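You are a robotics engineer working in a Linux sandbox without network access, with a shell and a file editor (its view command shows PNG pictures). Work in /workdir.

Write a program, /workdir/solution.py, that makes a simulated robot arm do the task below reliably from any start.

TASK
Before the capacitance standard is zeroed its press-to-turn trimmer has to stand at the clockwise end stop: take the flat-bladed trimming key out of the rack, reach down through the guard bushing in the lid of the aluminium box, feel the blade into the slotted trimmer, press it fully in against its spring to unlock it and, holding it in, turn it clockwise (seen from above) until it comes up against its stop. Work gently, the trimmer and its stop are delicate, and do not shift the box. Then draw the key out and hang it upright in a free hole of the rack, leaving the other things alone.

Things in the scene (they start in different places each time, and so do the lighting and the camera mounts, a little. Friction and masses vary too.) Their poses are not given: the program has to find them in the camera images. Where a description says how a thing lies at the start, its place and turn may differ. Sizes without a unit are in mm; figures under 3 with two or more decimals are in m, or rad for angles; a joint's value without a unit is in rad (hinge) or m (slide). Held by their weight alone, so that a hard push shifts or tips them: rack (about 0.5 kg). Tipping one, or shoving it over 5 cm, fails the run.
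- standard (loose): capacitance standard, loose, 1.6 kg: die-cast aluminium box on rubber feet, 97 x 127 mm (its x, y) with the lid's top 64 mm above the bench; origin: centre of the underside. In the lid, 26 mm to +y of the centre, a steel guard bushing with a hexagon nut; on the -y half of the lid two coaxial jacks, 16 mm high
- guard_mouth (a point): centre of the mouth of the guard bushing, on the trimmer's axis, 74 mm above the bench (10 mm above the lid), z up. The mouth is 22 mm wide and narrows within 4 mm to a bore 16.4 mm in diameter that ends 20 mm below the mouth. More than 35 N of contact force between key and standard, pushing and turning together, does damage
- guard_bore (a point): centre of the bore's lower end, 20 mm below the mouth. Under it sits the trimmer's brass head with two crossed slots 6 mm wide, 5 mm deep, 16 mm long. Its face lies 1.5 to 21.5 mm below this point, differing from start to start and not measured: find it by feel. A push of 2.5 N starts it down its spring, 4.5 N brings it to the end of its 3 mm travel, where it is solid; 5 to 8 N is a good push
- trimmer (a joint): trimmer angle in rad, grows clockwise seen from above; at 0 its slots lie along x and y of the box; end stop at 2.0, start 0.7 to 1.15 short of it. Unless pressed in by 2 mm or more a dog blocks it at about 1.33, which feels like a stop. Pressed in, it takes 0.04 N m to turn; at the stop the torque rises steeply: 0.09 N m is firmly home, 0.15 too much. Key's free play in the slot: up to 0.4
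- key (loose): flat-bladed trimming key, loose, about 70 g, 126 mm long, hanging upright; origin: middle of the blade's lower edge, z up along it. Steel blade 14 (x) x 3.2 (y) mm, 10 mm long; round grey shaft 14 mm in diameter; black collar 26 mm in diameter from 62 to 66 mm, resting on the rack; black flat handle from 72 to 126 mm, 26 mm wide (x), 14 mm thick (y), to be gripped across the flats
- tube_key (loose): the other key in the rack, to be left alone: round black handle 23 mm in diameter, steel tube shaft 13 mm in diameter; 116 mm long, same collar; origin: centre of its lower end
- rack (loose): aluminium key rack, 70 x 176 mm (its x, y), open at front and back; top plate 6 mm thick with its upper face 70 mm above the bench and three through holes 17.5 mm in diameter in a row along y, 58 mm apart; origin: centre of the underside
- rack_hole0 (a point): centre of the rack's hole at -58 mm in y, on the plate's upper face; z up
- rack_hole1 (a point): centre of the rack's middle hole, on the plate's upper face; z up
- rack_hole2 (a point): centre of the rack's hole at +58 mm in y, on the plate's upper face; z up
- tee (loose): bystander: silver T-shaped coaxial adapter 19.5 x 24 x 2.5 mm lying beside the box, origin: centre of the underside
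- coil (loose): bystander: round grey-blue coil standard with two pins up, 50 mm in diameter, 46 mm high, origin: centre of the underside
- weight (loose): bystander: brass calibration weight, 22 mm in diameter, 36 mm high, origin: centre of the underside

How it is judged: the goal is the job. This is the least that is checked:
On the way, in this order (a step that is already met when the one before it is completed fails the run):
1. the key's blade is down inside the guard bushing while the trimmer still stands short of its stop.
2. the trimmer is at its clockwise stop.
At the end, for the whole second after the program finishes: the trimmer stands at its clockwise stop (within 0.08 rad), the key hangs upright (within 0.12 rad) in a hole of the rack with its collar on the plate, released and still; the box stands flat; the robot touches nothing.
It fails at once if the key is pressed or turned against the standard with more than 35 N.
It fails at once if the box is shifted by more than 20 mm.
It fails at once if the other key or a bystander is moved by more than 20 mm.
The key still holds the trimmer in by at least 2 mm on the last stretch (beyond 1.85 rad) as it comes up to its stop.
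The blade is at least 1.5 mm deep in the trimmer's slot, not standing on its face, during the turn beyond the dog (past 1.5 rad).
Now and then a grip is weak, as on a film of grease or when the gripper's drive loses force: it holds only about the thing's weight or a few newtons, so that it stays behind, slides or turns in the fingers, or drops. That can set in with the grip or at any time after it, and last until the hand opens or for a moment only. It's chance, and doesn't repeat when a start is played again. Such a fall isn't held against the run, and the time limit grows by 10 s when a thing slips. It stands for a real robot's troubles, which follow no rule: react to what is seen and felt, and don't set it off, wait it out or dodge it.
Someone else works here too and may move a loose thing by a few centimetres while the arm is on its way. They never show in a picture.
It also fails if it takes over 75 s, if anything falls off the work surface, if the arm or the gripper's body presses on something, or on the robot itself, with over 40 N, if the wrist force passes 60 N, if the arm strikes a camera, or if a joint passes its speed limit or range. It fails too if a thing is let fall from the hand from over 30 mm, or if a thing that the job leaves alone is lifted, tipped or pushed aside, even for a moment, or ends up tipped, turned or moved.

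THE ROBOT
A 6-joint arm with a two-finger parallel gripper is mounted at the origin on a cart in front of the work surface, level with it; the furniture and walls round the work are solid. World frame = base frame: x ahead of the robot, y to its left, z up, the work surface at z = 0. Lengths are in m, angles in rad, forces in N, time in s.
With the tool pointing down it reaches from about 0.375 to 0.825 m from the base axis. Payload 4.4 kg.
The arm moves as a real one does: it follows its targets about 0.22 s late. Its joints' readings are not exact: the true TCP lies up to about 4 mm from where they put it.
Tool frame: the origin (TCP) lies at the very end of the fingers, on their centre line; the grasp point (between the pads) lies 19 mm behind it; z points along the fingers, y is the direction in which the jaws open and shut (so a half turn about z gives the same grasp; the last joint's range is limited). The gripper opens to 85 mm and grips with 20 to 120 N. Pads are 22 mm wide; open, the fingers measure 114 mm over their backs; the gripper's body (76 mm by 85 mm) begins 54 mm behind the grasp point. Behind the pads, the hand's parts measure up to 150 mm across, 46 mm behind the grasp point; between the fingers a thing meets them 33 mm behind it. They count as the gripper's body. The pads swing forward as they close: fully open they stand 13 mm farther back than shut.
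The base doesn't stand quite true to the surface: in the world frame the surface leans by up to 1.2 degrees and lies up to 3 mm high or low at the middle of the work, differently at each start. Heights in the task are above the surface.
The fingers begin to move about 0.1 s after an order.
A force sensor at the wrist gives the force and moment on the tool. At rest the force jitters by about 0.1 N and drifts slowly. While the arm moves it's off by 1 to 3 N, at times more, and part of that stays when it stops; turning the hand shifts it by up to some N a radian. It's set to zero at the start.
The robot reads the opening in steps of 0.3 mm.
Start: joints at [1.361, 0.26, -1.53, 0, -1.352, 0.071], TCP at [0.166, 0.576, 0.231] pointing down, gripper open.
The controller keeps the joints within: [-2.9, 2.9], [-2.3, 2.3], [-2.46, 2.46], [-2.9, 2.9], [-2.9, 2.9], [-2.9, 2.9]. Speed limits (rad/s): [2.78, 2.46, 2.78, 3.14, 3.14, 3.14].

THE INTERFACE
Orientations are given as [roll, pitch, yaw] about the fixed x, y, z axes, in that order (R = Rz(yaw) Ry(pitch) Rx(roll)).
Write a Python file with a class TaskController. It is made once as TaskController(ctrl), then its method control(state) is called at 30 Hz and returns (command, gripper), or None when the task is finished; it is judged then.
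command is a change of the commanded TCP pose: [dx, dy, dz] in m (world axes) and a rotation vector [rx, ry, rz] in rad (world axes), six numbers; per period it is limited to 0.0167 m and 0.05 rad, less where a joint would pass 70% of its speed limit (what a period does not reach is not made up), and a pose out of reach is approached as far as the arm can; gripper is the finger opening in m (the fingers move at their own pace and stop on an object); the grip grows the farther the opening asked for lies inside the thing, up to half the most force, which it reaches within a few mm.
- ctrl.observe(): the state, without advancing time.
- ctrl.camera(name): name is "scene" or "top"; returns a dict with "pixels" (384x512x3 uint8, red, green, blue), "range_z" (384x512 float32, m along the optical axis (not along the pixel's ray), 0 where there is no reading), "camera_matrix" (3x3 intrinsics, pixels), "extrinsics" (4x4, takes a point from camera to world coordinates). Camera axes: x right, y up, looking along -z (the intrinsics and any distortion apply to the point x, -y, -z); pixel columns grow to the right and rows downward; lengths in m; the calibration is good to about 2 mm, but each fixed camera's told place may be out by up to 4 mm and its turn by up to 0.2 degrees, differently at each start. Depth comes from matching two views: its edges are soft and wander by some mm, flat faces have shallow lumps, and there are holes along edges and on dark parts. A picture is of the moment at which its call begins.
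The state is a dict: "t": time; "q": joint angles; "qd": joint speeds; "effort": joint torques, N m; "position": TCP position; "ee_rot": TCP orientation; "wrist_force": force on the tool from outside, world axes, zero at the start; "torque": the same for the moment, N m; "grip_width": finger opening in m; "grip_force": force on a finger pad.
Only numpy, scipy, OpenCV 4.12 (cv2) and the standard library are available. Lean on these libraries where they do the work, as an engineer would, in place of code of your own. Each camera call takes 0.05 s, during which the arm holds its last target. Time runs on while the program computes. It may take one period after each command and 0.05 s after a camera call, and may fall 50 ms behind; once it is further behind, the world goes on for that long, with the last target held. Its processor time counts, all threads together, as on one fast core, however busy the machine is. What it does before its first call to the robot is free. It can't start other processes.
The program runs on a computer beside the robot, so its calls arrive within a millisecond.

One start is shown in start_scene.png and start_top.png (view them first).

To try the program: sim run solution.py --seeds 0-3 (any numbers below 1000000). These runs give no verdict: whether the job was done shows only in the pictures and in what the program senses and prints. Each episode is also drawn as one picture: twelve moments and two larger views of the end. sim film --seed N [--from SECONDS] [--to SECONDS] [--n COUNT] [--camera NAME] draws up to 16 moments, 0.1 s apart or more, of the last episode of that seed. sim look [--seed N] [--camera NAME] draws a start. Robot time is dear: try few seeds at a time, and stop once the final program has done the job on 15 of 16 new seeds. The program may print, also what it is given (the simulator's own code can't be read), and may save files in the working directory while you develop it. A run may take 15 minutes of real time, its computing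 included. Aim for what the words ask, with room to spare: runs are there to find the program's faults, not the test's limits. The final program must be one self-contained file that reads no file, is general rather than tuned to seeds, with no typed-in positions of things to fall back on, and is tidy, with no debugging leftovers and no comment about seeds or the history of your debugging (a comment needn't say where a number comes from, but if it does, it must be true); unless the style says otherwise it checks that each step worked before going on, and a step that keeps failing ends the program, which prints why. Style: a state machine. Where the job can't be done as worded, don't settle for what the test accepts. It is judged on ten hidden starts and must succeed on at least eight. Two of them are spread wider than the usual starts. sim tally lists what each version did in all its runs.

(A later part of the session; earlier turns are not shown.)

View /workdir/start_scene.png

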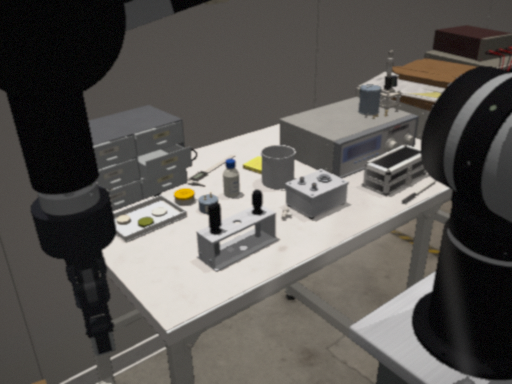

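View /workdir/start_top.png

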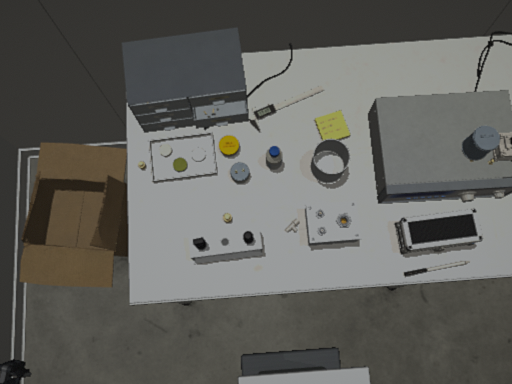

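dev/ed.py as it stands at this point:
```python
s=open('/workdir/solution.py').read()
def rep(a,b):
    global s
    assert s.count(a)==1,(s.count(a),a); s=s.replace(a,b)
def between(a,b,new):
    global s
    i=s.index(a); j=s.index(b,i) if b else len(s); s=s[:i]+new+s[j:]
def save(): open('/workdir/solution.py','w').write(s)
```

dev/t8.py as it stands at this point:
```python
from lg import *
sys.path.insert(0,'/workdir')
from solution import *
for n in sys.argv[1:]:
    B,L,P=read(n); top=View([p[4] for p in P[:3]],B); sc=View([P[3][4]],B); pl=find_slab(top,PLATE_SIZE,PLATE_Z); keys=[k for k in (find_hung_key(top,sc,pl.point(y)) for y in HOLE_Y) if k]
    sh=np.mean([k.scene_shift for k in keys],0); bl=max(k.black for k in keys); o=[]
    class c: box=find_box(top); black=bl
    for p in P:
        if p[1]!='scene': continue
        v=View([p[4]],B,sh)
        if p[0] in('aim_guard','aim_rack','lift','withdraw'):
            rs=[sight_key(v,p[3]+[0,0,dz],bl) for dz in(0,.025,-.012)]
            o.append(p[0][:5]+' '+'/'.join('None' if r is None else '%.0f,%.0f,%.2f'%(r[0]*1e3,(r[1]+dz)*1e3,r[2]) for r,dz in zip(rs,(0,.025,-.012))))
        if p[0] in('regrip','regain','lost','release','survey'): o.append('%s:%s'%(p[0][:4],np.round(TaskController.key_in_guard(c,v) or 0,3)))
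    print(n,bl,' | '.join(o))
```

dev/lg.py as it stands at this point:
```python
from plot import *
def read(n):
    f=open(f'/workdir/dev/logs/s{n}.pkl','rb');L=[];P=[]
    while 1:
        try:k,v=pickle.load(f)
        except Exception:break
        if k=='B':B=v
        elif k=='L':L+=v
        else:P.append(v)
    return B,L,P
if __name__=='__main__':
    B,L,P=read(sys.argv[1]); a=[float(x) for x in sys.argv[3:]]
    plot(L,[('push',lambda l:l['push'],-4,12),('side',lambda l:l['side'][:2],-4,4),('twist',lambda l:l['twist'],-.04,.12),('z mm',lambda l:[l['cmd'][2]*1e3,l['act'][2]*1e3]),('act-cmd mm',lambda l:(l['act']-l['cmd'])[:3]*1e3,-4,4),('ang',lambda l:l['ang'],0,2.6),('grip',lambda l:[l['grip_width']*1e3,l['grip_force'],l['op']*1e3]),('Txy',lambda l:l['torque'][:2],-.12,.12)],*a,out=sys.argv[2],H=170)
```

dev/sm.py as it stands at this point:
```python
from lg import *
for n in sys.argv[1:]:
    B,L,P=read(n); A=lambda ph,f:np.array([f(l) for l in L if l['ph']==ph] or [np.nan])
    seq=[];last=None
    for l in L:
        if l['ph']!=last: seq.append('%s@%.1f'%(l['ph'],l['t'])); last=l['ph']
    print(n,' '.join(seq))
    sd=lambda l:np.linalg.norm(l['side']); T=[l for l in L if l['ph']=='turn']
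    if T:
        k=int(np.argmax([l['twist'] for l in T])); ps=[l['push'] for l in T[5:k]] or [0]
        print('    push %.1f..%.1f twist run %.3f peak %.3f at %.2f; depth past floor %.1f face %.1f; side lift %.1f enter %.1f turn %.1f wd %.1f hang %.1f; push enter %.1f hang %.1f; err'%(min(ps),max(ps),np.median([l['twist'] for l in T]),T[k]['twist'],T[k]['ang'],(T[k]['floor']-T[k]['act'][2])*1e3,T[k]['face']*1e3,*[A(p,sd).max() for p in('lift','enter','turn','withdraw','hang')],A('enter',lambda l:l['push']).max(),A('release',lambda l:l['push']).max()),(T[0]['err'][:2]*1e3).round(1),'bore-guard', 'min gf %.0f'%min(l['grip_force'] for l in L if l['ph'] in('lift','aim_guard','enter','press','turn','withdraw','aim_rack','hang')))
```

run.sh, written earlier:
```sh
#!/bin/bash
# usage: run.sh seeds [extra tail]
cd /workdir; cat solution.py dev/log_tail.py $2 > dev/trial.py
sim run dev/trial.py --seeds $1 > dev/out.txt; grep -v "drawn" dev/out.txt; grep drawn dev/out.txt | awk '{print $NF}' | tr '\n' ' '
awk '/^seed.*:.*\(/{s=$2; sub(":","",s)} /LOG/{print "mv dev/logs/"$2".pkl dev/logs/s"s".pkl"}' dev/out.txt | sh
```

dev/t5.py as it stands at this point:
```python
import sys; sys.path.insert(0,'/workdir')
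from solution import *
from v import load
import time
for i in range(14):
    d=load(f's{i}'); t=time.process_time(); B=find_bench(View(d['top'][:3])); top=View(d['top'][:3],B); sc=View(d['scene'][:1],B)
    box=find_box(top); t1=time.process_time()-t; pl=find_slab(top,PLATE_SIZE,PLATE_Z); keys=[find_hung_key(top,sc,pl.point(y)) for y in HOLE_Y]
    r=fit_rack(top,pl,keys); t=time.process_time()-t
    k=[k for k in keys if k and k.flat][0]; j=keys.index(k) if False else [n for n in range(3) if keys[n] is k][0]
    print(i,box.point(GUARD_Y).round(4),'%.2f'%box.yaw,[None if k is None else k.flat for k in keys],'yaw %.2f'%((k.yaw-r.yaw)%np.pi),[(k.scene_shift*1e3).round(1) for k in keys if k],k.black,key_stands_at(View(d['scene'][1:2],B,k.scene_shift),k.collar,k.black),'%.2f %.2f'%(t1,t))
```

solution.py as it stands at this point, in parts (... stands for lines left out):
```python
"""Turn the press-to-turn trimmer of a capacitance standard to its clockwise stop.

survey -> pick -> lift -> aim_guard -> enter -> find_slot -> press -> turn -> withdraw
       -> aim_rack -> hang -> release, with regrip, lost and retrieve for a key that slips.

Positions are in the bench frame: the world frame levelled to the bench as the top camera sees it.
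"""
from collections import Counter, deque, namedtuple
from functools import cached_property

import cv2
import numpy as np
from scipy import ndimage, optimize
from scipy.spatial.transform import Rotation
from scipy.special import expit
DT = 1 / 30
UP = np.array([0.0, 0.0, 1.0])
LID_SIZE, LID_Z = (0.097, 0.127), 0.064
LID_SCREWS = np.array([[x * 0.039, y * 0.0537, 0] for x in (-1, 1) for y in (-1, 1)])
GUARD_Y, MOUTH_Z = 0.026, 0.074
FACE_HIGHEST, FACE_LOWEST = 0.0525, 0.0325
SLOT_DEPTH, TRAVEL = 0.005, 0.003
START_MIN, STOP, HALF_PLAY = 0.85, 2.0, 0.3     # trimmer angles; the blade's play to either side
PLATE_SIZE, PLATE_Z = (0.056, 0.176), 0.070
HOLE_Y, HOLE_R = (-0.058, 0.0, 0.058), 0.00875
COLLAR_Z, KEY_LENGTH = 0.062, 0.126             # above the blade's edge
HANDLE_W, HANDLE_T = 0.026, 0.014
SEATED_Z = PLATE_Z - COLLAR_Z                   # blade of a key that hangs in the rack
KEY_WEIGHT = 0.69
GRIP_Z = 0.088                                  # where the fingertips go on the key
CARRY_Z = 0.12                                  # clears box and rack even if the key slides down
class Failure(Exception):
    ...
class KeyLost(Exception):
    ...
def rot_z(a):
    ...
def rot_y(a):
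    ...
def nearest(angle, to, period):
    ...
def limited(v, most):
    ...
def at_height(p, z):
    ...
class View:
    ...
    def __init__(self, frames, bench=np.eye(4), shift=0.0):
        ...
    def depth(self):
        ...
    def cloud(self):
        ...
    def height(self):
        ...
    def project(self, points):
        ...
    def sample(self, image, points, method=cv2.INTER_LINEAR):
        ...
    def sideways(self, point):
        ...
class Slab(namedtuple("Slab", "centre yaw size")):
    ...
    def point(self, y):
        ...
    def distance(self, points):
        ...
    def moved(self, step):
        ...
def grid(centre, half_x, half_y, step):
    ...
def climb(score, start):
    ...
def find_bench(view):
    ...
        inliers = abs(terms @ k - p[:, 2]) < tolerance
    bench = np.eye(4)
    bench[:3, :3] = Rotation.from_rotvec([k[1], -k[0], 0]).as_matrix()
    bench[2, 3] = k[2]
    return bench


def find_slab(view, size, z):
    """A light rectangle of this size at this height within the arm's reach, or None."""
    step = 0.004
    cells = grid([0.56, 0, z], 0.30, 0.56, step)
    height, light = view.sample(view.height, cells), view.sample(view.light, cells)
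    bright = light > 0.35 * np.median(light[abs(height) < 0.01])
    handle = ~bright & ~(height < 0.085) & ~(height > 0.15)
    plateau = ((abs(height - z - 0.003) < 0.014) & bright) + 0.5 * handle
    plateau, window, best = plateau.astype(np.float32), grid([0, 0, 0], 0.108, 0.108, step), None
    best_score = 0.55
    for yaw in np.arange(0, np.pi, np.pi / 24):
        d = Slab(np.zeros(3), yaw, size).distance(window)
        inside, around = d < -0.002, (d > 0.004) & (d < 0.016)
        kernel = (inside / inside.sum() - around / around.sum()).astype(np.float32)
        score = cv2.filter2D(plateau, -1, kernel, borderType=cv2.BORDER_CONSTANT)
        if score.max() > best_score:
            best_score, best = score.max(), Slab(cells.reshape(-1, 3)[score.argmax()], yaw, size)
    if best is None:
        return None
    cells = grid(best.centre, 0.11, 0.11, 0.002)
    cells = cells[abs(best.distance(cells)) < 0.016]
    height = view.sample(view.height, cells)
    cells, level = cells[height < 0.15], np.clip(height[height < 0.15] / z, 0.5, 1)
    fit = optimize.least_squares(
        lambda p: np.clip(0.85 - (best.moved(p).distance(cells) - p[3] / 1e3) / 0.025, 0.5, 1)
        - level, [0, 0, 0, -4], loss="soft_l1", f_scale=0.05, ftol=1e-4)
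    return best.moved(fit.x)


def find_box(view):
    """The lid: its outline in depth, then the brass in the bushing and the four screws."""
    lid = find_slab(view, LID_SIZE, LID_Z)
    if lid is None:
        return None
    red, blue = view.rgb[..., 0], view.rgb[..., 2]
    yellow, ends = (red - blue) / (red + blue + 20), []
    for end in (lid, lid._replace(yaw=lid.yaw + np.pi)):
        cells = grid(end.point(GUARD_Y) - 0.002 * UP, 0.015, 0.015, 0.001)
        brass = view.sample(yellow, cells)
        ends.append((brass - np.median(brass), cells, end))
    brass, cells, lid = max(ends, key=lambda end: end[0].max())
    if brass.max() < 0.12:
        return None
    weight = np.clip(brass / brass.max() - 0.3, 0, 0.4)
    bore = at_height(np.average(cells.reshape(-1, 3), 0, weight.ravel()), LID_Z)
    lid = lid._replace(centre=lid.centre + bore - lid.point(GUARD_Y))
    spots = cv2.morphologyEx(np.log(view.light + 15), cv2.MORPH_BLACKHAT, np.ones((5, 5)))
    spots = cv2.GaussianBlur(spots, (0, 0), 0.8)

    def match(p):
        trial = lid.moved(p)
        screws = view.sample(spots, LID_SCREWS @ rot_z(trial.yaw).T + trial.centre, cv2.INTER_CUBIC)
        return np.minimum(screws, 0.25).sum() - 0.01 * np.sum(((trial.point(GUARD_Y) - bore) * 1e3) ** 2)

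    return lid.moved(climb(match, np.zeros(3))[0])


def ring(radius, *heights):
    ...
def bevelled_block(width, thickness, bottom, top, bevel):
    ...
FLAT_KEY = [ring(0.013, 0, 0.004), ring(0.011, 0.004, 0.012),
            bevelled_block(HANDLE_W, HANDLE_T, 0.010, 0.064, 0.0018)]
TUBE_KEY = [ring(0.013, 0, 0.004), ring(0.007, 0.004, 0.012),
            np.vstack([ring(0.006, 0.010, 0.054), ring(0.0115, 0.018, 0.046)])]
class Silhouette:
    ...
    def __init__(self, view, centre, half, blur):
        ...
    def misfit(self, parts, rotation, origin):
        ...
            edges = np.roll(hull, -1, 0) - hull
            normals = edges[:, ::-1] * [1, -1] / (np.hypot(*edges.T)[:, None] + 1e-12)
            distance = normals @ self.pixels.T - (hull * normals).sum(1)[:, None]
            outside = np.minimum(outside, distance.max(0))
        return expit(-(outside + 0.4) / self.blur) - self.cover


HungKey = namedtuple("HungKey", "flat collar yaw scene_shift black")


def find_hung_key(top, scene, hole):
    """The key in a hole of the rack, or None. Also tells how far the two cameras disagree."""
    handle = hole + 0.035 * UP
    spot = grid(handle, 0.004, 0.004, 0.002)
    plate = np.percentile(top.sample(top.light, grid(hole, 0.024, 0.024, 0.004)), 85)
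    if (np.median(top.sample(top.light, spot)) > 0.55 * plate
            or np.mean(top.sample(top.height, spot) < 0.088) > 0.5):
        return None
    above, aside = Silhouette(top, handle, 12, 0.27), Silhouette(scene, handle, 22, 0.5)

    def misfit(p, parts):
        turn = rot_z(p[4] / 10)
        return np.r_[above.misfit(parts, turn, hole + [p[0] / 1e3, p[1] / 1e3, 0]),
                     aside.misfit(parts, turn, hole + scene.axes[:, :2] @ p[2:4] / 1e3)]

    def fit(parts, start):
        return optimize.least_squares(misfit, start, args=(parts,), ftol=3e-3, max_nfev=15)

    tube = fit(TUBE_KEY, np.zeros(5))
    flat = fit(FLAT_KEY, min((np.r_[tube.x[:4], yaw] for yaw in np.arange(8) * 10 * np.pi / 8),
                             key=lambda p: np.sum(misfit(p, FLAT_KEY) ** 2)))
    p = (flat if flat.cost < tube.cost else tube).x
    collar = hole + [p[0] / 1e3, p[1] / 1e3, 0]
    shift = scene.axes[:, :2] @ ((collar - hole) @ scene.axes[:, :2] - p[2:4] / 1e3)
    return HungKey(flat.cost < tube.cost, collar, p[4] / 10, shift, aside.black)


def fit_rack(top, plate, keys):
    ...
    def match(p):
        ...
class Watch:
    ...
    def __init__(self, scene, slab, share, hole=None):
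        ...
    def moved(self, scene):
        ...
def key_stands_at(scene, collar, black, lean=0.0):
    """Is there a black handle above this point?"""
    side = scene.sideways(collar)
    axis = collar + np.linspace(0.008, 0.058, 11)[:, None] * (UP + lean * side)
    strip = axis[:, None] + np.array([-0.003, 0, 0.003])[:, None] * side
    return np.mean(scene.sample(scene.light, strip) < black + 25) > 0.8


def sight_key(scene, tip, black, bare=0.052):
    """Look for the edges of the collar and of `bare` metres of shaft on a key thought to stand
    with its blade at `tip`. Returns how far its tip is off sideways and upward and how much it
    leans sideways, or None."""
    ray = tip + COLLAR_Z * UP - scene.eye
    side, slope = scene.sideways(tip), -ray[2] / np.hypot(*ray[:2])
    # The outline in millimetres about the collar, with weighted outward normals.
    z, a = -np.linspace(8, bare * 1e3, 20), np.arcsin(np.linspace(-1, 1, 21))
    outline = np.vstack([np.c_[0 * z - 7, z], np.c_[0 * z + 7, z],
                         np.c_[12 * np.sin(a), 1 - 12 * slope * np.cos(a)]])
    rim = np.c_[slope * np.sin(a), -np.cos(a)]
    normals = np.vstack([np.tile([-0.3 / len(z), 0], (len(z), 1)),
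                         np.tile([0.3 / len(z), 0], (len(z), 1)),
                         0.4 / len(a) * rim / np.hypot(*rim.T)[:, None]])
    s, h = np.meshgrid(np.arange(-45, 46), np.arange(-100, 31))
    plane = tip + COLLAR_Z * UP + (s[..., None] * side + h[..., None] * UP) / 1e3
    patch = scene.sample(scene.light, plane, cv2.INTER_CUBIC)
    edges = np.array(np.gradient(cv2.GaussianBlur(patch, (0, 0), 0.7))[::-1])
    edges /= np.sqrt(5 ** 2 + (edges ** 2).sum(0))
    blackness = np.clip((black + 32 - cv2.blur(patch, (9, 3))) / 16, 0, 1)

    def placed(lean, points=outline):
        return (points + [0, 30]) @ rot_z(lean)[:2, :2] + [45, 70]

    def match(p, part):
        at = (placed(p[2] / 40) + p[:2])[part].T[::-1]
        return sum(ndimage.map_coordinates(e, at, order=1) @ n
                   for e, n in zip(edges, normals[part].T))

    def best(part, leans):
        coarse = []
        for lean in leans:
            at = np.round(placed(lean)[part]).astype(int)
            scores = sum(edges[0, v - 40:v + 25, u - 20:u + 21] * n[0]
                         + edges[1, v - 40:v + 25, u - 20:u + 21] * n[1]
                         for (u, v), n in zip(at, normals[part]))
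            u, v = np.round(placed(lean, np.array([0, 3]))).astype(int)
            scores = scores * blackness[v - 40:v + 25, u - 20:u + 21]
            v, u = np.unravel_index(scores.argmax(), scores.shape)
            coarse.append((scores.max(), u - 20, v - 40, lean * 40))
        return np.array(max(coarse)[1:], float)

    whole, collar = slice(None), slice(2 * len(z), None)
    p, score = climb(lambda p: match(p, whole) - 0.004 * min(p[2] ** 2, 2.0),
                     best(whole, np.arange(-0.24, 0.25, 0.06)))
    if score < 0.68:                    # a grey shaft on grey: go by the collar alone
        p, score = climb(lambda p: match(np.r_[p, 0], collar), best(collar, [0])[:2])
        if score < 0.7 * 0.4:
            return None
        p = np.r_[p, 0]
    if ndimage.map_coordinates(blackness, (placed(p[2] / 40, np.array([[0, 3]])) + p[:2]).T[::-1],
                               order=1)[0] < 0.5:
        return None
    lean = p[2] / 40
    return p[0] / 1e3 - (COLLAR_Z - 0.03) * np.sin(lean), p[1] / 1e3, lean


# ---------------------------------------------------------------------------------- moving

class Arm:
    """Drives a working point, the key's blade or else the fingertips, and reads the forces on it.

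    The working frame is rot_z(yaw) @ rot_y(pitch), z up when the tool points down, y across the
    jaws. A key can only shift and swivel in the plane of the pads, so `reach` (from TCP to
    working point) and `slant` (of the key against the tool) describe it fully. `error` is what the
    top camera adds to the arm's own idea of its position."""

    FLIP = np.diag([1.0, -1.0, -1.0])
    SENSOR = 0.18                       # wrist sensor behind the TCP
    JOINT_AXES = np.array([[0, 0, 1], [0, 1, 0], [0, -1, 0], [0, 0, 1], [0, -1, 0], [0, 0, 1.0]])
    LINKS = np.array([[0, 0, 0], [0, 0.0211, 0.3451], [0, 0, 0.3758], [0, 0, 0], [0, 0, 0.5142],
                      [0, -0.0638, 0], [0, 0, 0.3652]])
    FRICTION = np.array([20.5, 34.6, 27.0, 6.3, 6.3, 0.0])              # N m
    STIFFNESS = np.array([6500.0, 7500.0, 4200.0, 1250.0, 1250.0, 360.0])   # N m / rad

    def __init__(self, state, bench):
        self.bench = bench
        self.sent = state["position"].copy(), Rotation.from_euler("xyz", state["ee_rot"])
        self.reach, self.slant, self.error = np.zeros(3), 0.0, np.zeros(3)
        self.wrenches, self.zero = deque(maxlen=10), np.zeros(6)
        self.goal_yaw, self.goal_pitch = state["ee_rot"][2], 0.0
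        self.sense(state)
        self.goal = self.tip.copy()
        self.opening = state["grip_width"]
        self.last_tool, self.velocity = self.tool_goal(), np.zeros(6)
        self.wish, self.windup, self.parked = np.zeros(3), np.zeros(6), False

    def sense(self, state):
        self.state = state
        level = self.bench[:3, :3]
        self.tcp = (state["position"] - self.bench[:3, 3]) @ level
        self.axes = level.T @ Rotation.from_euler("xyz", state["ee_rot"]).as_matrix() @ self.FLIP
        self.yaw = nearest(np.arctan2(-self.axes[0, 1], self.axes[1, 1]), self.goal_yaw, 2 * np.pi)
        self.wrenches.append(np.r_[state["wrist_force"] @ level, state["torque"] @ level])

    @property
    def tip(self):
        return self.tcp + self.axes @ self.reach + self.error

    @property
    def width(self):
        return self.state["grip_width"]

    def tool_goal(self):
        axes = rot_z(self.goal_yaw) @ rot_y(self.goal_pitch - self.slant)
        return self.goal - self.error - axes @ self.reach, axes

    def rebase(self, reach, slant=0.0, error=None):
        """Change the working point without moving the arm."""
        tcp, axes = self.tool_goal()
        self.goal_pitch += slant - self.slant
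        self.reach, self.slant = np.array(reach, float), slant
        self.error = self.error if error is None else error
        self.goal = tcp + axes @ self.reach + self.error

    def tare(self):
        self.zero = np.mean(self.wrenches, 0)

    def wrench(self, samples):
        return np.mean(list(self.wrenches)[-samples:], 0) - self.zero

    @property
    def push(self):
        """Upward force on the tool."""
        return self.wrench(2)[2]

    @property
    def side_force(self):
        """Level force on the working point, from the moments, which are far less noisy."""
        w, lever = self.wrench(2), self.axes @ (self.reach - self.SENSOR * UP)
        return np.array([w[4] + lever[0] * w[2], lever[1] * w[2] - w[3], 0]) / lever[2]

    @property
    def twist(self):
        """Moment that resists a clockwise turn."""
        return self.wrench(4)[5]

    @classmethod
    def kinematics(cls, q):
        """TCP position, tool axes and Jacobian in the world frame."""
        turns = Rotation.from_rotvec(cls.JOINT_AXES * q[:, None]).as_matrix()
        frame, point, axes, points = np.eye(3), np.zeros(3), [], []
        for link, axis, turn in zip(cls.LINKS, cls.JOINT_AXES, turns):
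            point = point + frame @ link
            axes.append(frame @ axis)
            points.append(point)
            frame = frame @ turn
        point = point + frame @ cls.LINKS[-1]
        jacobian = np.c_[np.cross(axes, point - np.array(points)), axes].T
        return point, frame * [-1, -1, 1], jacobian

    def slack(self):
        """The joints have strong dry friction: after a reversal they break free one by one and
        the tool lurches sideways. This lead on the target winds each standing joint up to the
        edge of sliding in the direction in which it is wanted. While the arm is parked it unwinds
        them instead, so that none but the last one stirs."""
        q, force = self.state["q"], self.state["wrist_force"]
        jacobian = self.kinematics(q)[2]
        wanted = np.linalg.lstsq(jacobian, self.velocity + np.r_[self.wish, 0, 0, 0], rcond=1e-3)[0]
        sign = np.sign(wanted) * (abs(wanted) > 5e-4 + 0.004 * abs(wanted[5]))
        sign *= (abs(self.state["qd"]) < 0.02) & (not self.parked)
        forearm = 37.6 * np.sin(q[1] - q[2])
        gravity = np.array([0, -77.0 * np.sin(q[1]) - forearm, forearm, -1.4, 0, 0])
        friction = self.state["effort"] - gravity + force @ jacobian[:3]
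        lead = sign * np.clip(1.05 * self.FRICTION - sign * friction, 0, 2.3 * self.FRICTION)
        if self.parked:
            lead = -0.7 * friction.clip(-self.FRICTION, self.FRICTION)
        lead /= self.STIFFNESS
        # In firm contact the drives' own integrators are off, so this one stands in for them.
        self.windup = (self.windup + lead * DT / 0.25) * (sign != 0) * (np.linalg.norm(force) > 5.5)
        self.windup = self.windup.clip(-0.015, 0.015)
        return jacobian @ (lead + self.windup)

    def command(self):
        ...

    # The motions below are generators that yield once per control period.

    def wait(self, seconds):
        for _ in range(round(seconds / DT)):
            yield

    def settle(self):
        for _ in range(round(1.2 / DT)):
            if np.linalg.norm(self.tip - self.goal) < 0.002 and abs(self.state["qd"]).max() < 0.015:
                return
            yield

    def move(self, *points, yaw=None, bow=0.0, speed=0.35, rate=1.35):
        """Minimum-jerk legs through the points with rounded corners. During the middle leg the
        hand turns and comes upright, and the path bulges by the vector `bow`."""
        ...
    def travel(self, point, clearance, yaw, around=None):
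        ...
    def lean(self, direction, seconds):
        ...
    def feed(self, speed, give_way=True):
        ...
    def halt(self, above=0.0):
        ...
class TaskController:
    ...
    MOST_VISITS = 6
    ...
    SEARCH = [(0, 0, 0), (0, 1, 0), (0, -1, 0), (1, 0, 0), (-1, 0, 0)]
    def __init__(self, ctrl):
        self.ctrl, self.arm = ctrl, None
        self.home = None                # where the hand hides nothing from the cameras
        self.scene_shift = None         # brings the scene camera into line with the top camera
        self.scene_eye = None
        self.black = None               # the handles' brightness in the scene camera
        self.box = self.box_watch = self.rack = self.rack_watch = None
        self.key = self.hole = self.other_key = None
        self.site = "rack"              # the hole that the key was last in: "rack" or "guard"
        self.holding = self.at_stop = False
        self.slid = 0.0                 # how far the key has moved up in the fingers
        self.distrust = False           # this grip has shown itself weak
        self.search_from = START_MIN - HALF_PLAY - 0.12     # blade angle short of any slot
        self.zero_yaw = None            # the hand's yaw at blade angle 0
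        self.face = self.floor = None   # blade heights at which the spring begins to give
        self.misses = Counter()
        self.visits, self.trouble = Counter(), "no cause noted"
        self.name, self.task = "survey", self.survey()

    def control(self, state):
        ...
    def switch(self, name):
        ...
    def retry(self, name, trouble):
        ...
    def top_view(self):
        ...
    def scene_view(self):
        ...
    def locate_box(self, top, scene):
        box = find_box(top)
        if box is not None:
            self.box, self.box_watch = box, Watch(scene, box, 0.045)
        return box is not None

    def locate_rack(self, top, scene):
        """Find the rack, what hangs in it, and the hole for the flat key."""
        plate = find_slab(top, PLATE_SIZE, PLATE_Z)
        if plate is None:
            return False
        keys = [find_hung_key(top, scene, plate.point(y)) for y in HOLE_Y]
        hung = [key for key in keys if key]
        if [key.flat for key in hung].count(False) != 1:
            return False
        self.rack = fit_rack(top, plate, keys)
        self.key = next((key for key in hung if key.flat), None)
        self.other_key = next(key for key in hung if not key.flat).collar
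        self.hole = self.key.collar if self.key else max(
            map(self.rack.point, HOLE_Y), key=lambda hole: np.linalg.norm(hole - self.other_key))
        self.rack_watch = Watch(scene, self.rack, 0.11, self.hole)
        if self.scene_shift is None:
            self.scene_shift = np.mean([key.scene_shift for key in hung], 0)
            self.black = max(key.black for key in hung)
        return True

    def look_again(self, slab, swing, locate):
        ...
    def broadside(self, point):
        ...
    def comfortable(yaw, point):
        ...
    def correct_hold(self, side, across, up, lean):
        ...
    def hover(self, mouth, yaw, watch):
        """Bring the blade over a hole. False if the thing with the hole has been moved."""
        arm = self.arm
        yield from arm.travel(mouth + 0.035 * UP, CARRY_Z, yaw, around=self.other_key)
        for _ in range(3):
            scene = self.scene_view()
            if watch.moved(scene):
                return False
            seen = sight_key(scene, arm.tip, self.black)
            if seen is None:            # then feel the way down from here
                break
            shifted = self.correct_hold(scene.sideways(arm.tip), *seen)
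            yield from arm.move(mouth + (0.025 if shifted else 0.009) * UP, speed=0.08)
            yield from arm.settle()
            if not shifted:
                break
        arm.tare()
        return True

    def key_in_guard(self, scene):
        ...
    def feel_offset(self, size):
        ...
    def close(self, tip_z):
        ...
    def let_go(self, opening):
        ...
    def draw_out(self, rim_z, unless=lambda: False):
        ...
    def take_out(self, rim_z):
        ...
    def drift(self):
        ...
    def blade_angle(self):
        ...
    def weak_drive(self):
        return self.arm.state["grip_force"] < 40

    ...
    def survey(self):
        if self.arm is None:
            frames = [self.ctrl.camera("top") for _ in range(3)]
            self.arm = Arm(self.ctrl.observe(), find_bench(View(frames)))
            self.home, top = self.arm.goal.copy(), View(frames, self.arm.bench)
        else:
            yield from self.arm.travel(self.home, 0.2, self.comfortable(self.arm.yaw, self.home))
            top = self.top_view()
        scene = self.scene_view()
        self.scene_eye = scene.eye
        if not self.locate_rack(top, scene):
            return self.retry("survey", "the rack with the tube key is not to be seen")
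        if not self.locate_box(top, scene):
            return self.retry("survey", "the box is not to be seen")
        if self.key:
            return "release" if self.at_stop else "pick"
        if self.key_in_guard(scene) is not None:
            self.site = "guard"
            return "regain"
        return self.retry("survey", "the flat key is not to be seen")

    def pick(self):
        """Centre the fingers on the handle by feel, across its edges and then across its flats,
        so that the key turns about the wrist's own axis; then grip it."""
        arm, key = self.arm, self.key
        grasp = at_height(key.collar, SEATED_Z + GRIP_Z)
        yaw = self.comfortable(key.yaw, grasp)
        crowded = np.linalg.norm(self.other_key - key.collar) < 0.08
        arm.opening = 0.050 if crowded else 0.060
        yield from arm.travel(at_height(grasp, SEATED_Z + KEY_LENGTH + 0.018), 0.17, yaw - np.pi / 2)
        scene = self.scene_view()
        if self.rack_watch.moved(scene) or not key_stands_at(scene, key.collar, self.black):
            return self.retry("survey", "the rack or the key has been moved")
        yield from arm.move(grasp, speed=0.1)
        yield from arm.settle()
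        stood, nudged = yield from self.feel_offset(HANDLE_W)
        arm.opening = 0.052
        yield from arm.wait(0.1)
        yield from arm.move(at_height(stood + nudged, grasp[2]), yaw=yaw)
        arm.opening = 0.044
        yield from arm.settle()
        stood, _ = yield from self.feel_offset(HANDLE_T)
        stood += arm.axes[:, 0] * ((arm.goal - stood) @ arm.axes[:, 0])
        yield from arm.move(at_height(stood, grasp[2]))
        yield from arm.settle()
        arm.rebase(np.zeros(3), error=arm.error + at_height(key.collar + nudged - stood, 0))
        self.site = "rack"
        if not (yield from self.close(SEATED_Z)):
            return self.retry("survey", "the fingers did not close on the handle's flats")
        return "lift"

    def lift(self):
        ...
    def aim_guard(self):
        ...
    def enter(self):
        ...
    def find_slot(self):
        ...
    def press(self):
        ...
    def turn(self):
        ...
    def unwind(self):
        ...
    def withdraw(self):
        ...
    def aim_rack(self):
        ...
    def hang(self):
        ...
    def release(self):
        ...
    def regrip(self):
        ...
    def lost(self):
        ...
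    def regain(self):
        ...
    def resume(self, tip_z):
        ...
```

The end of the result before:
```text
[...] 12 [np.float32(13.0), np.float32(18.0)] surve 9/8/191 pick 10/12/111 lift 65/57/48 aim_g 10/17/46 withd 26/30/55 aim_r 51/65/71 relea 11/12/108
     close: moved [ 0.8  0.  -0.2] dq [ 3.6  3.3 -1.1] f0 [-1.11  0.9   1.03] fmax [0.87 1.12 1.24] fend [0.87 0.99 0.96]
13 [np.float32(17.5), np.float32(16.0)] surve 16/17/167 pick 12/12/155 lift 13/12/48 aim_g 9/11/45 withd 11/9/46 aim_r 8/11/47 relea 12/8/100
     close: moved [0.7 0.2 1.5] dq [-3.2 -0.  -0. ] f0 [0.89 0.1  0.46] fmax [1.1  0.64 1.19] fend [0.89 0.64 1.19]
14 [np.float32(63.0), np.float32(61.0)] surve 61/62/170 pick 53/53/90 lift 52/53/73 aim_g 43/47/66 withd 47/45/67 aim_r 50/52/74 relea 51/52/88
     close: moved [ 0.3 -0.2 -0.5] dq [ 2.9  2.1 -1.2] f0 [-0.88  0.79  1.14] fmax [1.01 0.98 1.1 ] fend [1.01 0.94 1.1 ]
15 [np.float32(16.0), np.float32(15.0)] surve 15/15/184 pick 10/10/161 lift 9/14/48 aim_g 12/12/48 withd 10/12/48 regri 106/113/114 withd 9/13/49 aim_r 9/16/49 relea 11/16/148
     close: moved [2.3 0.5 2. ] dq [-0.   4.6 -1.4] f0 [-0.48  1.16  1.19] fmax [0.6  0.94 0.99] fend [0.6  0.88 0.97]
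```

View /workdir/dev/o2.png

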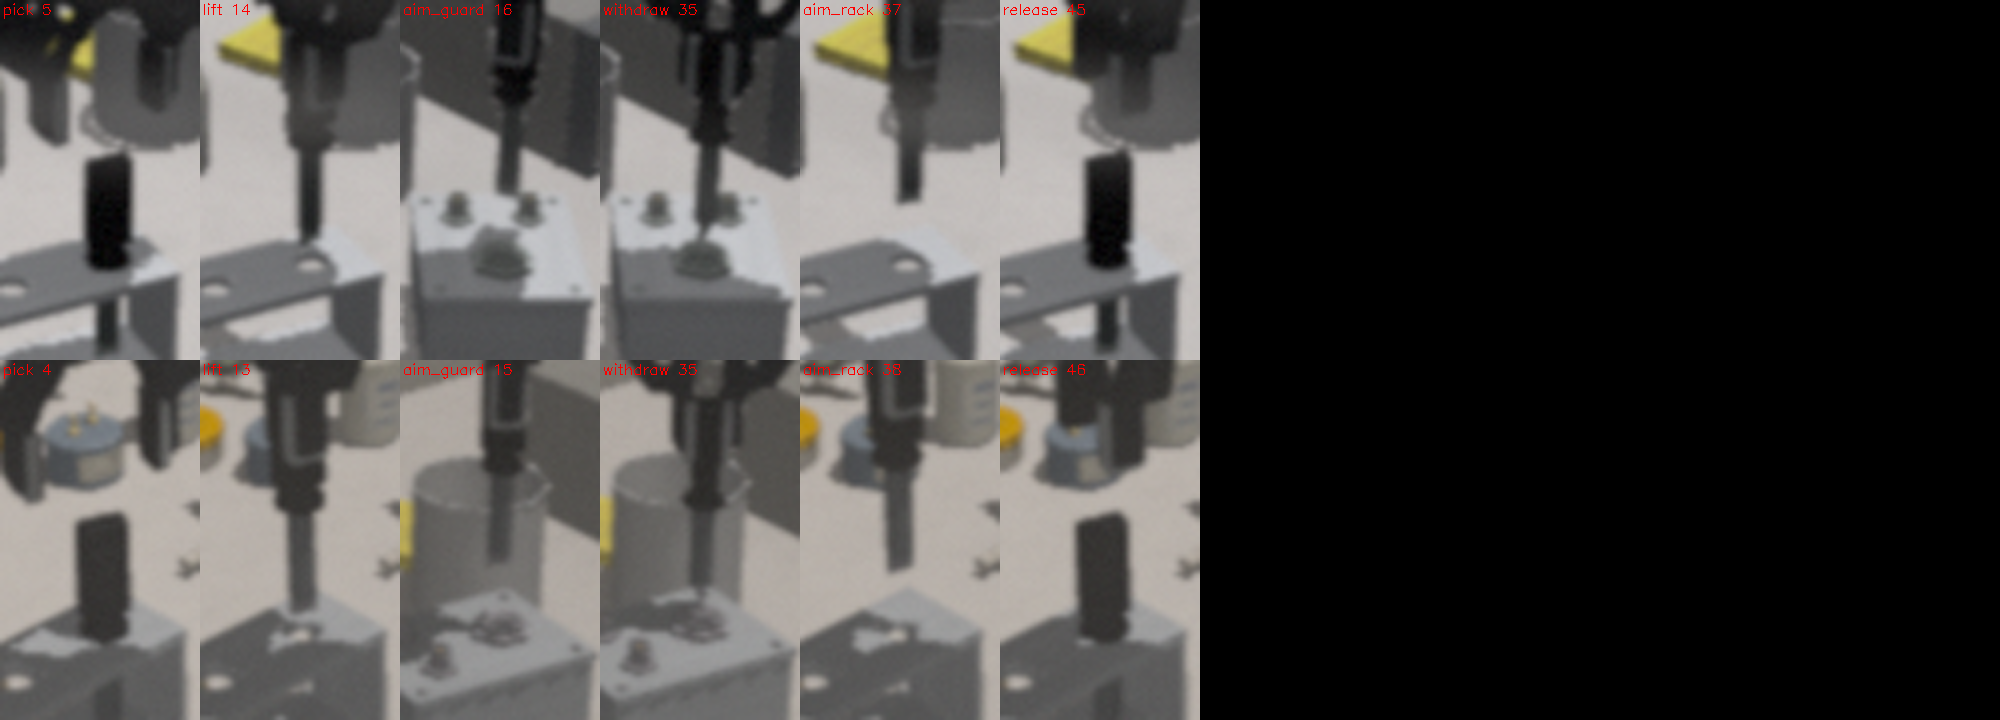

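```bash
cd /workdir/dev; python3 - <<'E'
from ed import *
between('def find_slab(','def find_box(','''def find_slabs(view, size, z):
    """Light rectangles of this size at this height within the arm's reach, the best first."""
    step = 0.004
    cells = grid([0.56, 0, z], 0.30, 0.56, step)
    height, light = view.sample(view.height, cells), view.sample(view.light, cells)
    bright = light > 0.35 * np.median(light[abs(height) < 0.01])
    handle = (height > 0.087) & (height < 0.15) | np.isnan(height)
    plateau = (((abs(height - z - 0.003) < 0.014) & bright) + 0.5 * handle).astype(np.float32)
    yaws, window, scores = np.arange(0, np.pi, np.pi / 24), grid([0, 0, 0], 0.108, 0.108, step), []
    for yaw in yaws:
        d = Slab(np.zeros(3), yaw, size).distance(window)
        inside, around = d < -0.002, (d > 0.004) & (d < 0.016)
        kernel = (inside / inside.sum() - around / around.sum()).astype(np.float32)
        scores.append(cv2.filter2D(plateau, -1, kernel, borderType=cv2.BORDER_CONSTANT))
    scores = np.array(scores)
    while scores.max() > 0.55:
        turn, row, column = np.unravel_index(scores.argmax(), scores.shape)
        slab = Slab(cells[row, column], yaws[turn], size)
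        scores[:, slab.distance(cells) < 0.01] = 0
        yield fit_outline(view, slab)


def fit_outline(view, slab):
    """Lay a slab's edge along the soft step in the height map."""
    cells = grid(slab.centre, 0.11, 0.11, 0.002)
    cells = cells[abs(slab.distance(cells)) < 0.016]
    height = view.sample(view.height, cells)
    cells, level = cells[height < 0.15], np.clip(height[height < 0.15] / slab.centre[2], 0.5, 1)

    def misfit(p):
        return np.clip(0.85 - (slab.moved(p).distance(cells) - p[3] / 1e3) / 0.025, 0.5, 1) - level

    fit = optimize.least_squares(misfit, [0, 0, 0, -4], loss="soft_l1", f_scale=0.05, ftol=1e-4)
    return slab.moved(fit.x)


''')
rep('''def find_box(view):
    """The lid: its outline in depth, then the brass in the bushing and the four screws."""
    lid = find_slab(view, LID_SIZE, LID_Z)
    if lid is None:
        return None
''','''def fit_lid(view, lid):
    """Sharpen the lid's pose on the brass in the bushing and the four screws. None if there is no
    brass."""
''')
rep('''        box = find_box(top)
        if box is not None:
            self.box, self.box_watch = box, Watch(scene, box, 0.045)
        return box is not None
''','''        for outline in find_slabs(top, LID_SIZE, LID_Z):
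            lid = fit_lid(top, outline)
            if lid:
                self.box, self.box_watch = lid, Watch(scene, lid, 0.045)
                return True
        return False
''')
rep('''        plate = find_slab(top, PLATE_SIZE, PLATE_Z)
        if plate is None:
            return False
        keys = [find_hung_key(top, scene, plate.point(y)) for y in HOLE_Y]
        hung = [key for key in keys if key]
        if [key.flat for key in hung].count(False) != 1:
            return False
''','''        for plate in find_slabs(top, PLATE_SIZE, PLATE_Z):
            keys = [find_hung_key(top, scene, plate.point(y)) for y in HOLE_Y]
            hung = sorted((key for key in keys if key), key=lambda key: key.flatness)
            if len(hung) == 2 or (len(hung) == 1 and hung[0].flatness < 0):
                break
        else:
            return False
''')
rep('''        self.key = next((key for key in hung if key.flat), None)
        self.other_key = next(key for key in hung if not key.flat).collar
''','''        self.other_key, self.key = hung[0].collar, hung[1] if len(hung) == 2 else None
''')
rep('"flat collar yaw scene_shift black"','"flatness collar yaw scene_shift black"')
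rep('HungKey(flat.cost < tube.cost,','HungKey(tube.cost - flat.cost,')
between('    plate = np.percentile(top.sample','    above, aside =','''    plate = np.percentile(top.sample(top.light, grid(hole, 0.024, 0.024, 0.004)), 85)
    height, dark = top.sample(top.height, spot), top.sample(top.light, spot) < 0.55 * plate
    if np.mean((height > 0.088) & (height < 0.15) | np.isnan(height) & dark) < 0.5:
        return None
''')
rep('''    """Is there a black handle above this point?"""''','''    """Is there a handle above this point? Glare can grey it and depth has holes on it, so either
    sign will do."""''')
rep('''    return np.mean(scene.sample(scene.light, strip) < black + 25) > 0.8
''','''    behind = scene.sample(scene.depth, strip) - (scene.eye - strip) @ scene.axes[:, 2]
    return np.mean((scene.sample(scene.light, strip) < black + 25) | (abs(behind) < 0.022)) > 0.8
''')
between('    blackness = np.clip(','    def placed(','''    # Away from where it is expected the collar must be black; there, glare may have greyed it.
    plausible = np.clip((black + 32 - cv2.blur(patch, (9, 3))) / 16, 0, 1)
    plausible[(abs(h - 3) <= 4) & (abs(s) <= 4)] = 1

''')
rep('scores * blackness[','scores * plausible[')
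rep('''    if ndimage.map_coordinates(blackness, (placed(p[2] / 40, np.array([[0, 3]])) + p[:2]).T[::-1],
                               order=1)[0] < 0.5:
        return None
    lean = p[2] / 40
''','''    lean = p[2] / 40
    neck = placed(lean, np.array([[0, 3]])) + p[:2]
    if ndimage.map_coordinates(plausible, neck.T[::-1], order=1)[0] < 0.5:
        return None
''')
rep('''    def settle(self):
        for _ in range(round(1.2 / DT)):
            if np.linalg.norm(self.tip - self.goal) < 0.002 and abs(self.state["qd"]).max() < 0.015:
''','''    def settle(self, within=0.0016):
        for _ in range(round(1.2 / DT)):
            off = np.linalg.norm((self.tip - self.goal) * [1, 1, 0.5])
            if off < within and abs(self.state["qd"]).max() < 0.015:
''')
rep('''        yield from arm.move(at_height(stood, grasp[2]))
        yield from arm.settle()
''','''        yield from arm.move(at_height(stood, grasp[2]), speed=0.015)
        yield from arm.settle(0.0007)
''')
save()
E
cat > compat.py <<'E'
import sys; sys.path.insert(0,'/workdir')
from solution import *
find_slab=lambda v,s,z: next(find_slabs(v,s,z))
find_box=lambda v: fit_lid(v,find_slab(v,LID_SIZE,LID_Z))
E
sed -i 's/^from solution import \*/from compat import */' t5.py t8.py t9.py t10.py; sed -i 's/k\.flat\b/(k.flatness>0)/g' t5.py t9.py t10.py; sed -i 's/\[None if k is None else (k.flatness>0) for k in keys\]/[None if k is None else round(k.flatness) for k in keys]/' t5.py
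python3 t5.py | cut -c1-150; python3 t8.py 4 12 15 d11 d9; cat > t11.py <<'E'
from lg import *
from compat import *
for n in sys.argv[1:]:
    B,L,P=read(n); top=View([p[4] for p in P[:3]],B); sc=View([P[3][4]],B); pl=find_slab(top,PLATE_SIZE,PLATE_Z); keys=[k for k in (find_hung_key(top,sc,pl.point(y)) for y in HOLE_Y) if k]
    sh=np.mean([k.scene_shift for k in keys],0); k=max(keys,key=lambda k:k.flatness)
    print(n,[(p[0][:5],int(key_stands_at(View([p[4]],B,sh),k.collar,-99)),int(key_stands_at(View([p[4]],B,sh),k.collar,k.black))) for p in P if p[1]=='scene'])
E
python3 t11.py 0 1 3 12 13 14 15 d7 d8
```

```text
0 [0.6323 0.0199 0.064 ] 5.21 [-15, None, 38] yaw 1.18 [array([5.6, 3.8, 3.9]), array([5.1, 3.1, 3.8])] 52.0 True 1.05 1.85
1 [0.5362 0.0112 0.064 ] 4.55 [25, None, -18] yaw 1.67 [array([-0.3,  1. , -1.6]), array([ 0.2,  2. , -1.9])] 20.0 True 1.13 1.94
2 [0.5211 0.019  0.064 ] 5.75 [25, None, -18] yaw 1.31 [array([ 2.8, -1.6,  5.7]), array([ 2.6, -1.2,  5.1])] 18.0 True 1.01 1.86
3 [ 0.4775 -0.1507  0.064 ] 4.11 [30, None, -16] yaw 1.55 [array([-2.7, -3.9,  0.3]), array([-2.6, -2.9, -0.6])] 18.0 True 1.00 1.82
4 [ 0.4257 -0.0108  0.064 ] 2.29 [-16, None, 28] yaw 1.56 [array([-3. , -0.6, -3.6]), array([-3.2, -0.9, -3.5])] 59.0 True 1.04 1.96
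5 [0.4686 0.0585 0.064 ] 0.02 [29, None, -22] yaw 1.39 [array([-3. , -2.8, -1.4]), array([-2.7, -2.2, -1.7])] 18.0 True 0.93 1.87
6 [0.4746 0.0218 0.064 ] 5.50 [32, None, -12] yaw 1.82 [array([-2.4, -2.5, -0.7]), array([-2.5, -2.3, -1. ])] 36.5 True 0.92 1.73
7 [ 0.5728 -0.0316  0.064 ] 3.96 [39, None, -12] yaw 1.25 [array([2.8, 1.7, 2.5]), array([2.3, 1.4, 2. ])] 49.0 True 0.96 1.75
8 [0.5605 0.0142 0.064 ] 3.87 [-17, None, 32] yaw 1.37 [array([-3.6, -0.9, -4.6]), array([-3.7, -1.3, -4.2])] 61.0 True 0.92 1.74
9 [ 0.456  -0.0931  0.064 ] 2.03 [-18, None, 26] yaw 1.33 [array([5. , 1.5, 5.7]), array([5. , 1.2, 6.2])] 17.0 True 0.92 1.70
10 [ 0.4392 -0.1093  0.064 ] 0.57 [27, None, -16] yaw 1.43 [array([ 0.3,  0.8, -0.5]), array([ 0.5,  1.1, -0.5])] 60.0 True 0.96 1.71
11 [ 0.521  -0.1258  0.064 ] 4.67 [-19, None, 25] yaw 1.62 [array([-0.9, -2.1,  0.9]), array([-1.2, -2.5,  1. ])] 17.0 True 0.98 1.84
12 [ 0.4384 -0.0312  0.064 ] 0.88 [-17, None, 18] yaw 1.72 [array([ 1.3,  3.7, -2.4]), array([ 1.4,  3.1, -1.5])] 18.0 True 0.98 1.82
13 [ 0.4564 -0.1818  0.064 ] 2.47 [-14, None, 24] yaw 1.88 [array([2.5, 0.7, 2.8]), array([3.2, 1. , 3.4])] 17.0 True 1.02 1.83
4 59.0 surv:0 | lift -0,0,0.01/-0,-0,0.01/-0,0,0.01 | aim_g -1,1,-0.00/-1,0,-0.00/-1,1,-0.00 | aim_g -2,1,0.08/-2,1,0.08/-2,1,0.08 | aim_g -1,1,-0.00/-1,1,0.00/-1,1,-0.00 | regr:0.038 | withd -2,-1,0.00/-2,-1,0.00/-2,-1,0.00 | aim_r 1,-1,-0.00/1,-1,-0.00/1,-1,-0.00 | rele:0
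12 18.0 surv:0 | lift 0,0,-0.00/None/None | aim_g -1,3,0.00/-1,3,-0.00/-1,3,0.00 | withd -1,2,0.00/-1,2,-0.00/-1,2,0.00 | aim_r 1,1,-0.00/None/None | rele:0
15 16.0 surv:0 | lift 1,-1,0.00/1,-1,0.00/1,-1,0.00 | aim_g -1,-1,0.00/-1,-2,0.00/-1,-1,0.00 | withd -2,-2,0.02/-2,-2,0.02/-2,-2,0.02 | regr:0.043 | withd -1,-1,0.01/-1,-2,0.01/-1,-1,0.01 | aim_r 1,-1,-0.00/1,-1,0.00/1,-1,-0.00 | rele:0
d11 18.0 surv:0 | lift 0,2,-0.00/-0,2,0.00/0,2,-0.00 | aim_g None/-1,31,0.00/None | lost:0.031 | rega:0.032 | withd -1,-6,0.01/-1,-6,0.01/-1,-6,0.01 | aim_r 3,-3,0.05/4,-3,0.02/4,-2,0.02 | aim_r 0,-2,0.00/0,-2,0.00/0,-2,0.00 | rele:0
d9 18.0 surv:0 | lift 1,0,0.00/1,0,0.00/1,0,0.00 | lost:0 | surv:0
0 [('surve', 1, 1), ('pick', 1, 1), ('aim_g', 0, 0), ('aim_r', 0, 0), ('relea', 1, 1)]
1 [('surve', 0, 1), ('pick', 1, 1), ('aim_g', 0, 0), ('aim_r', 0, 0), ('relea', 1, 1)]
3 [('surve', 1, 1), ('pick', 1, 1), ('aim_g', 0, 0), ('aim_r', 0, 0), ('relea', 1, 1)]
12 [('surve', 0, 1), ('pick', 1, 1), ('lift', 0, 0), ('aim_g', 0, 0), ('withd', 0, 0), ('aim_r', 0, 0), ('relea', 1, 1)]
13 [('surve', 1, 1), ('pick', 0, 1), ('lift', 0, 0), ('aim_g', 0, 0), ('withd', 0, 0), ('aim_r', 0, 0), ('relea', 1, 1)]
14 [('surve', 1, 1), ('pick', 1, 1), ('lift', 1, 1), ('aim_g', 0, 0), ('withd', 0, 0), ('aim_r', 0, 0), ('relea', 1, 1)]
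15 [('surve', 1, 1), ('pick', 1, 1), ('lift', 0, 0), ('aim_g', 0, 0), ('withd', 0, 0), ('regri', 0, 0), ('withd', 0, 0), ('aim_r', 0, 0), ('relea', 0, 1)]
d7 [('surve', 1, 1), ('pick', 1, 1), ('lost', 0, 0), ('surve', 0, 0)]
d8 [('surve', 1, 1), ('pick', 1, 1), ('lift', 1, 1), ('lost', 0, 0), ('surve', 0, 0)]
```

```bash
cd /workdir/dev; python3 - <<'E'
from ed import *
rep('with regrip, lost and retrieve for a key that slips.','with regrip, lost and regain for a key that slips.')
rep('["grip_force"] < 40','["grip_force"] < 48')
rep('(abs(behind) < 0.022)','(abs(behind + 0.005) < 0.03)')
between('    @classmethod\n    def kinematics','    def slack(','''    def jacobian(self):
        turns = Rotation.from_rotvec(self.JOINT_AXES * self.state["q"][:, None]).as_matrix()
        frame, point, axes, points = np.eye(3), np.zeros(3), [], []
        for link, axis, turn in zip(self.LINKS, self.JOINT_AXES, turns):
            point = point + frame @ link
            axes.append(frame @ axis)
            points.append(point)
            frame = frame @ turn
        return np.c_[np.cross(axes, point + frame @ self.LINKS[-1] - np.array(points)), axes].T

''')
rep('''        q, force = self.state["q"], self.state["wrist_force"]
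        jacobian = self.kinematics(q)[2]
''','''        q, force, jacobian = self.state["q"], self.state["wrist_force"], self.jacobian()
''')
between('        self.hole = self.key.collar if','        self.rack_watch =','''        # An empty hole's place is known best next to the tube key.
        self.hole = self.key.collar if self.key else min(
            (self.rack.point(y) for y, key in zip(HOLE_Y, keys) if not key),
            key=lambda hole: np.linalg.norm(hole - self.other_key))
''')
rep('''        scene = self.scene_view()
        self.scene_eye = scene.eye
''','''        scene, before = self.scene_view(), self.key
        self.scene_eye = scene.eye
''')
rep('''            return "release" if self.at_stop else "pick"
''','''            self.confirmed = bool(before) and np.linalg.norm(before.collar - self.hole) < 0.004
            return "done" if self.at_stop else "pick"
''')
rep('"the flat key is not to be seen"','"the key is neither in the rack nor in the bushing"')
rep('''        if self.rack_watch.moved(scene) or not key_stands_at(scene, key.collar, self.black):
''','''        if self.rack_watch.moved(scene) or not (
                self.confirmed or key_stands_at(scene, key.collar, self.black)):
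''')
rep('''        self.site = "rack"              #''','''        self.confirmed = False          # two surveys running have found the key in the same place
        self.site = "rack"              #''')
save()
E
cat > faults.py <<'E'


# dev only: fault injection
_ctl=TaskController.control
def _control(s, st):
    f=getattr(s,'F',None)
    if f is None: f=s.F=dict(on=False,used=False,op=.0136,t=None,last=None)
    if s.name!=f['last']: f['last']=s.name; f['t']=st['t']
    real=st['grip_force']; age=st['t']-f['t']
    if WEAK and not f['used'] and s.holding and WEAK[0](s,age): f['on']=f['used']=True; print('   FAULT on %.1f'%st['t'])
    if f['on'] and WEAK[2] and st['grip_width']>.007: st=dict(st,grip_force=58.)
    if OTHER: OTHER(s,f,age)
    r=_ctl(s,st)
    if f['on'] and r is not None:
        if r[1]>.015: f['on']=False; print('   FAULT off %.1f'%st['t'])
        elif st['grip_width']<.0128 or (real==0 and f.setdefault('z',0)>12): pass
        else:
            f['z']=f.get('z',0)+1 if real==0 else 0
            f['op']+=np.clip(real-WEAK[1],-2,12)*7e-6; r=(r[0],f['op'])
    return r
TaskController.control=_control
def _moved(s,f,age):
    if s.name=='lift' and not f.get('a'):
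        f['a']=1; s.box=s.box.moved([25,-15,5]); s.box_watch.depth=s.box_watch.depth-.03
    if s.name=='turn' and not f.get('b'):
        f['b']=1; s.hole=s.hole+[.02,.02,0]; s.rack_watch.depth=s.rack_watch.depth-.03
def _miss(s,f,age):
    if s.name=='lift' and not f.get('a'): f['a']=1; s.box=s.box.moved([5.5,-4.5,0])
    if s.name=='turn' and not f.get('b'): f['b']=1; s.hole=s.hole+[.0024,-.0018,0]
E
mk(){ echo "$2" > f_$1.py; }
mk A 'WEAK=(lambda s,a:s.name=="lift",.15,True);OTHER=None'
mk B 'WEAK=(lambda s,a:s.name=="aim_guard" and a>.5,.6,False);OTHER=None'
mk C 'WEAK=(lambda s,a:s.name=="enter" and a>2,1.5,True);OTHER=None'
mk D 'WEAK=(lambda s,a:s.name=="turn" and s.blade_angle>1.75,1.0,False);OTHER=None'
mk E 'WEAK=(lambda s,a:s.name=="withdraw",.15,True);OTHER=None'
mk F 'WEAK=(lambda s,a:s.name=="aim_rack" and a>.5,.6,False);OTHER=None'
mk G 'WEAK=None;OTHER=_moved'
mk H 'WEAK=None;OTHER=_miss'
for x in "A 0" "B 1" "C 3" "D 7"; do set -- $x; echo "== $1"; ./run.sh $2 "dev/faults.py dev/f_$1.py"; cp logs/s$2.pkl logs/s$1.pkl; python3 sm.py $1; done
```

```text
== A
seed 0: ran (55.33 s, 0.65 s of it while the program computed)
  peaks (forces smoothed over 0.04 s; joint_speed as a share of its limit): {'wrist_N': 14.79, 'joint_speed': 0.42}
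  printed:
    LOG r30610
       FAULT on 12.0
    13.8 s, lift: the key left the fingers
       FAULT off 13.8
    18.4 s, lift: the grip is weak
       sight 0.0 -0.9 -0.000
       sight -0.4 -0.9 -0.001
       sight -0.1 -0.9 -0.001
       sight 0.0 -0.6 -0.000
    Done: the trimmer is at its stop and the key hangs in the rack.
1 run
/workdir/pics/film_44_0.png A pick@0.0 lift@12.0 lost@13.8 regain@14.2 lift@16.7 hang@18.4 regrip@20.0 lift@21.5 aim_guard@23.4 enter@26.8 find_slot@32.2 press@33.5 turn@36.0 withdraw@41.5 aim_rack@43.6 hang@47.0 release@52.4 done@54.0
    push 5.6..7.2 twist run 0.039 peak 0.092 at 2.36; depth past floor 3.0 face 45.5; side lift 1.0 enter 0.4 turn 5.7 wd 1.2 hang 0.1; push enter 3.1 hang 11.5; err [1.5 2.1] bore-guard min gf 6
== B
seed 1: ran (26.37 s, 3.73 s of it while the program computed)
  peaks (forces smoothed over 0.04 s; joint_speed as a share of its limit): {'wrist_N': 3.31, 'joint_speed': 0.42}
  printed:
    LOG r71103
       sight 0.1 0.5 -0.002
       FAULT on 14.1
    15.1 s, aim_guard: the key left the fingers
       FAULT off 15.1
       sight None
       sight None
    19.7 s, survey: the key is neither in the rack nor in the bushing
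       sight None
    20.7 s, survey: the key is neither in the rack nor in the bushing
       sight None
    21.7 s, survey: the key is neither in the rack nor in the bushing
       sight None
    22.7 s, survey: the key is neither in the rack nor in the bushing
       sight None
    23.7 s, survey: the key is neither in the rack nor in the bushing
       sight None
    24.5 s, survey: the key is neither in the rack nor in the bushing
    Giving up in state 'survey': 'survey' keeps failing (the key is neither in the rack nor in the bushing).
1 run
/workdir/pics/film_45_1.png B pick@0.0 lift@11.6 aim_guard@13.5 lost@15.1 survey@15.5
== C
seed 3: stopped at 75.00 s: out of time (75.0 s, 0.31 s of it while the program computed)
  peaks (forces smoothed over 0.04 s; joint_speed as a share of its limit): {'wrist_N': 28.75, 'joint_speed': 0.42}
  printed:
    LOG r123521
       sight -0.0 0.2 0.000
       sight -1.4 2.0 0.000
       FAULT on 20.4
    23.1 s, enter: the blade missed the bushing
       sight -0.7 -12.2 0.000
       sight 0.1 0.1 0.000
    30.6 s, enter: the blade missed the bushing
       sight 0.2 -13.0 0.000
       sight 0.0 0.1 0.000
    36.2 s, enter: the blade missed the bushing
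       sight 0.8 0.9 0.000
    41.1 s, enter: the blade missed the bushing
       sight -0.8 1.0 0.000
    48.9 s, enter: the grip is weak or has slipped
       FAULT off 48.9
       sight 0.6 6.5 0.000
       sight -1.4 -2.0 0.000
       sight -1.1 -3.7 0.008
1 run
/workdir/pics/film_46_3.png C pick@0.0 lift@11.9 aim_guard@13.9 enter@18.3 aim_guard@23.1 enter@25.3 aim_guard@30.6 enter@32.9 aim_guard@36.2 enter@38.3 aim_guard@41.1 enter@43.4 regrip@48.9 enter@52.1 find_slot@53.3 press@54.5 turn@57.0 withdraw@62.5 aim_rack@64.5 hang@69.0 release@73.6
    push 5.9..8.7 twist run 0.043 peak 0.081 at 2.34; depth past floor 3.0 face 49.4; side lift 1.2 enter 1.9 turn 7.3 wd 4.0 hang 0.1; push enter 5.3 hang 30.3; err [-1.1 -0. ] bore-guard min gf 58
== D
seed 7: ran (59.88 s, 0.64 s of it while the program computed)
  peaks (forces smoothed over 0.04 s; joint_speed as a share of its limit): {'wrist_N': 14.63, 'joint_speed': 0.42}
  printed:
    LOG r78857
    12.9 s, lift: the grip is weak
       sight -0.0 -2.3 0.001
       sight -0.3 -1.1 -0.016
    26.0 s, enter: the grip is weak or has slipped
       sight -0.0 -1.5 0.001
       FAULT on 35.5
    36.3 s, turn: the push has faded
    36.3 s, press: the push does not build up: the grip is weak
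       FAULT off 36.3
       sight 1.2 -7.4 -0.005
       sight 1.0 1.2 0.000
       sight 1.0 1.0 -0.001
    Done: the trimmer is at its stop and the key hangs in the rack.
1 run
/workdir/pics/film_47_7.png D pick@0.0 lift@12.1 hang@12.9 regrip@13.3 lift@14.9 aim_guard@16.9 enter@20.2 regrip@26.0 enter@28.4 find_slot@29.4 press@30.5 turn@33.2 regrip@36.3 enter@38.8 find_slot@39.8 press@40.9 turn@41.7 withdraw@45.4 aim_rack@47.6 hang@50.6 release@56.9 done@58.5
    push -0.5..15.5 twist run 0.034 peak 0.103 at 2.36; depth past floor 3.1 face 33.9; side lift 0.2 enter 0.7 turn 3.5 wd 2.9 hang 0.2; push enter 4.1 hang 11.5; err [2.  4.1] bore-guard min gf 0
```

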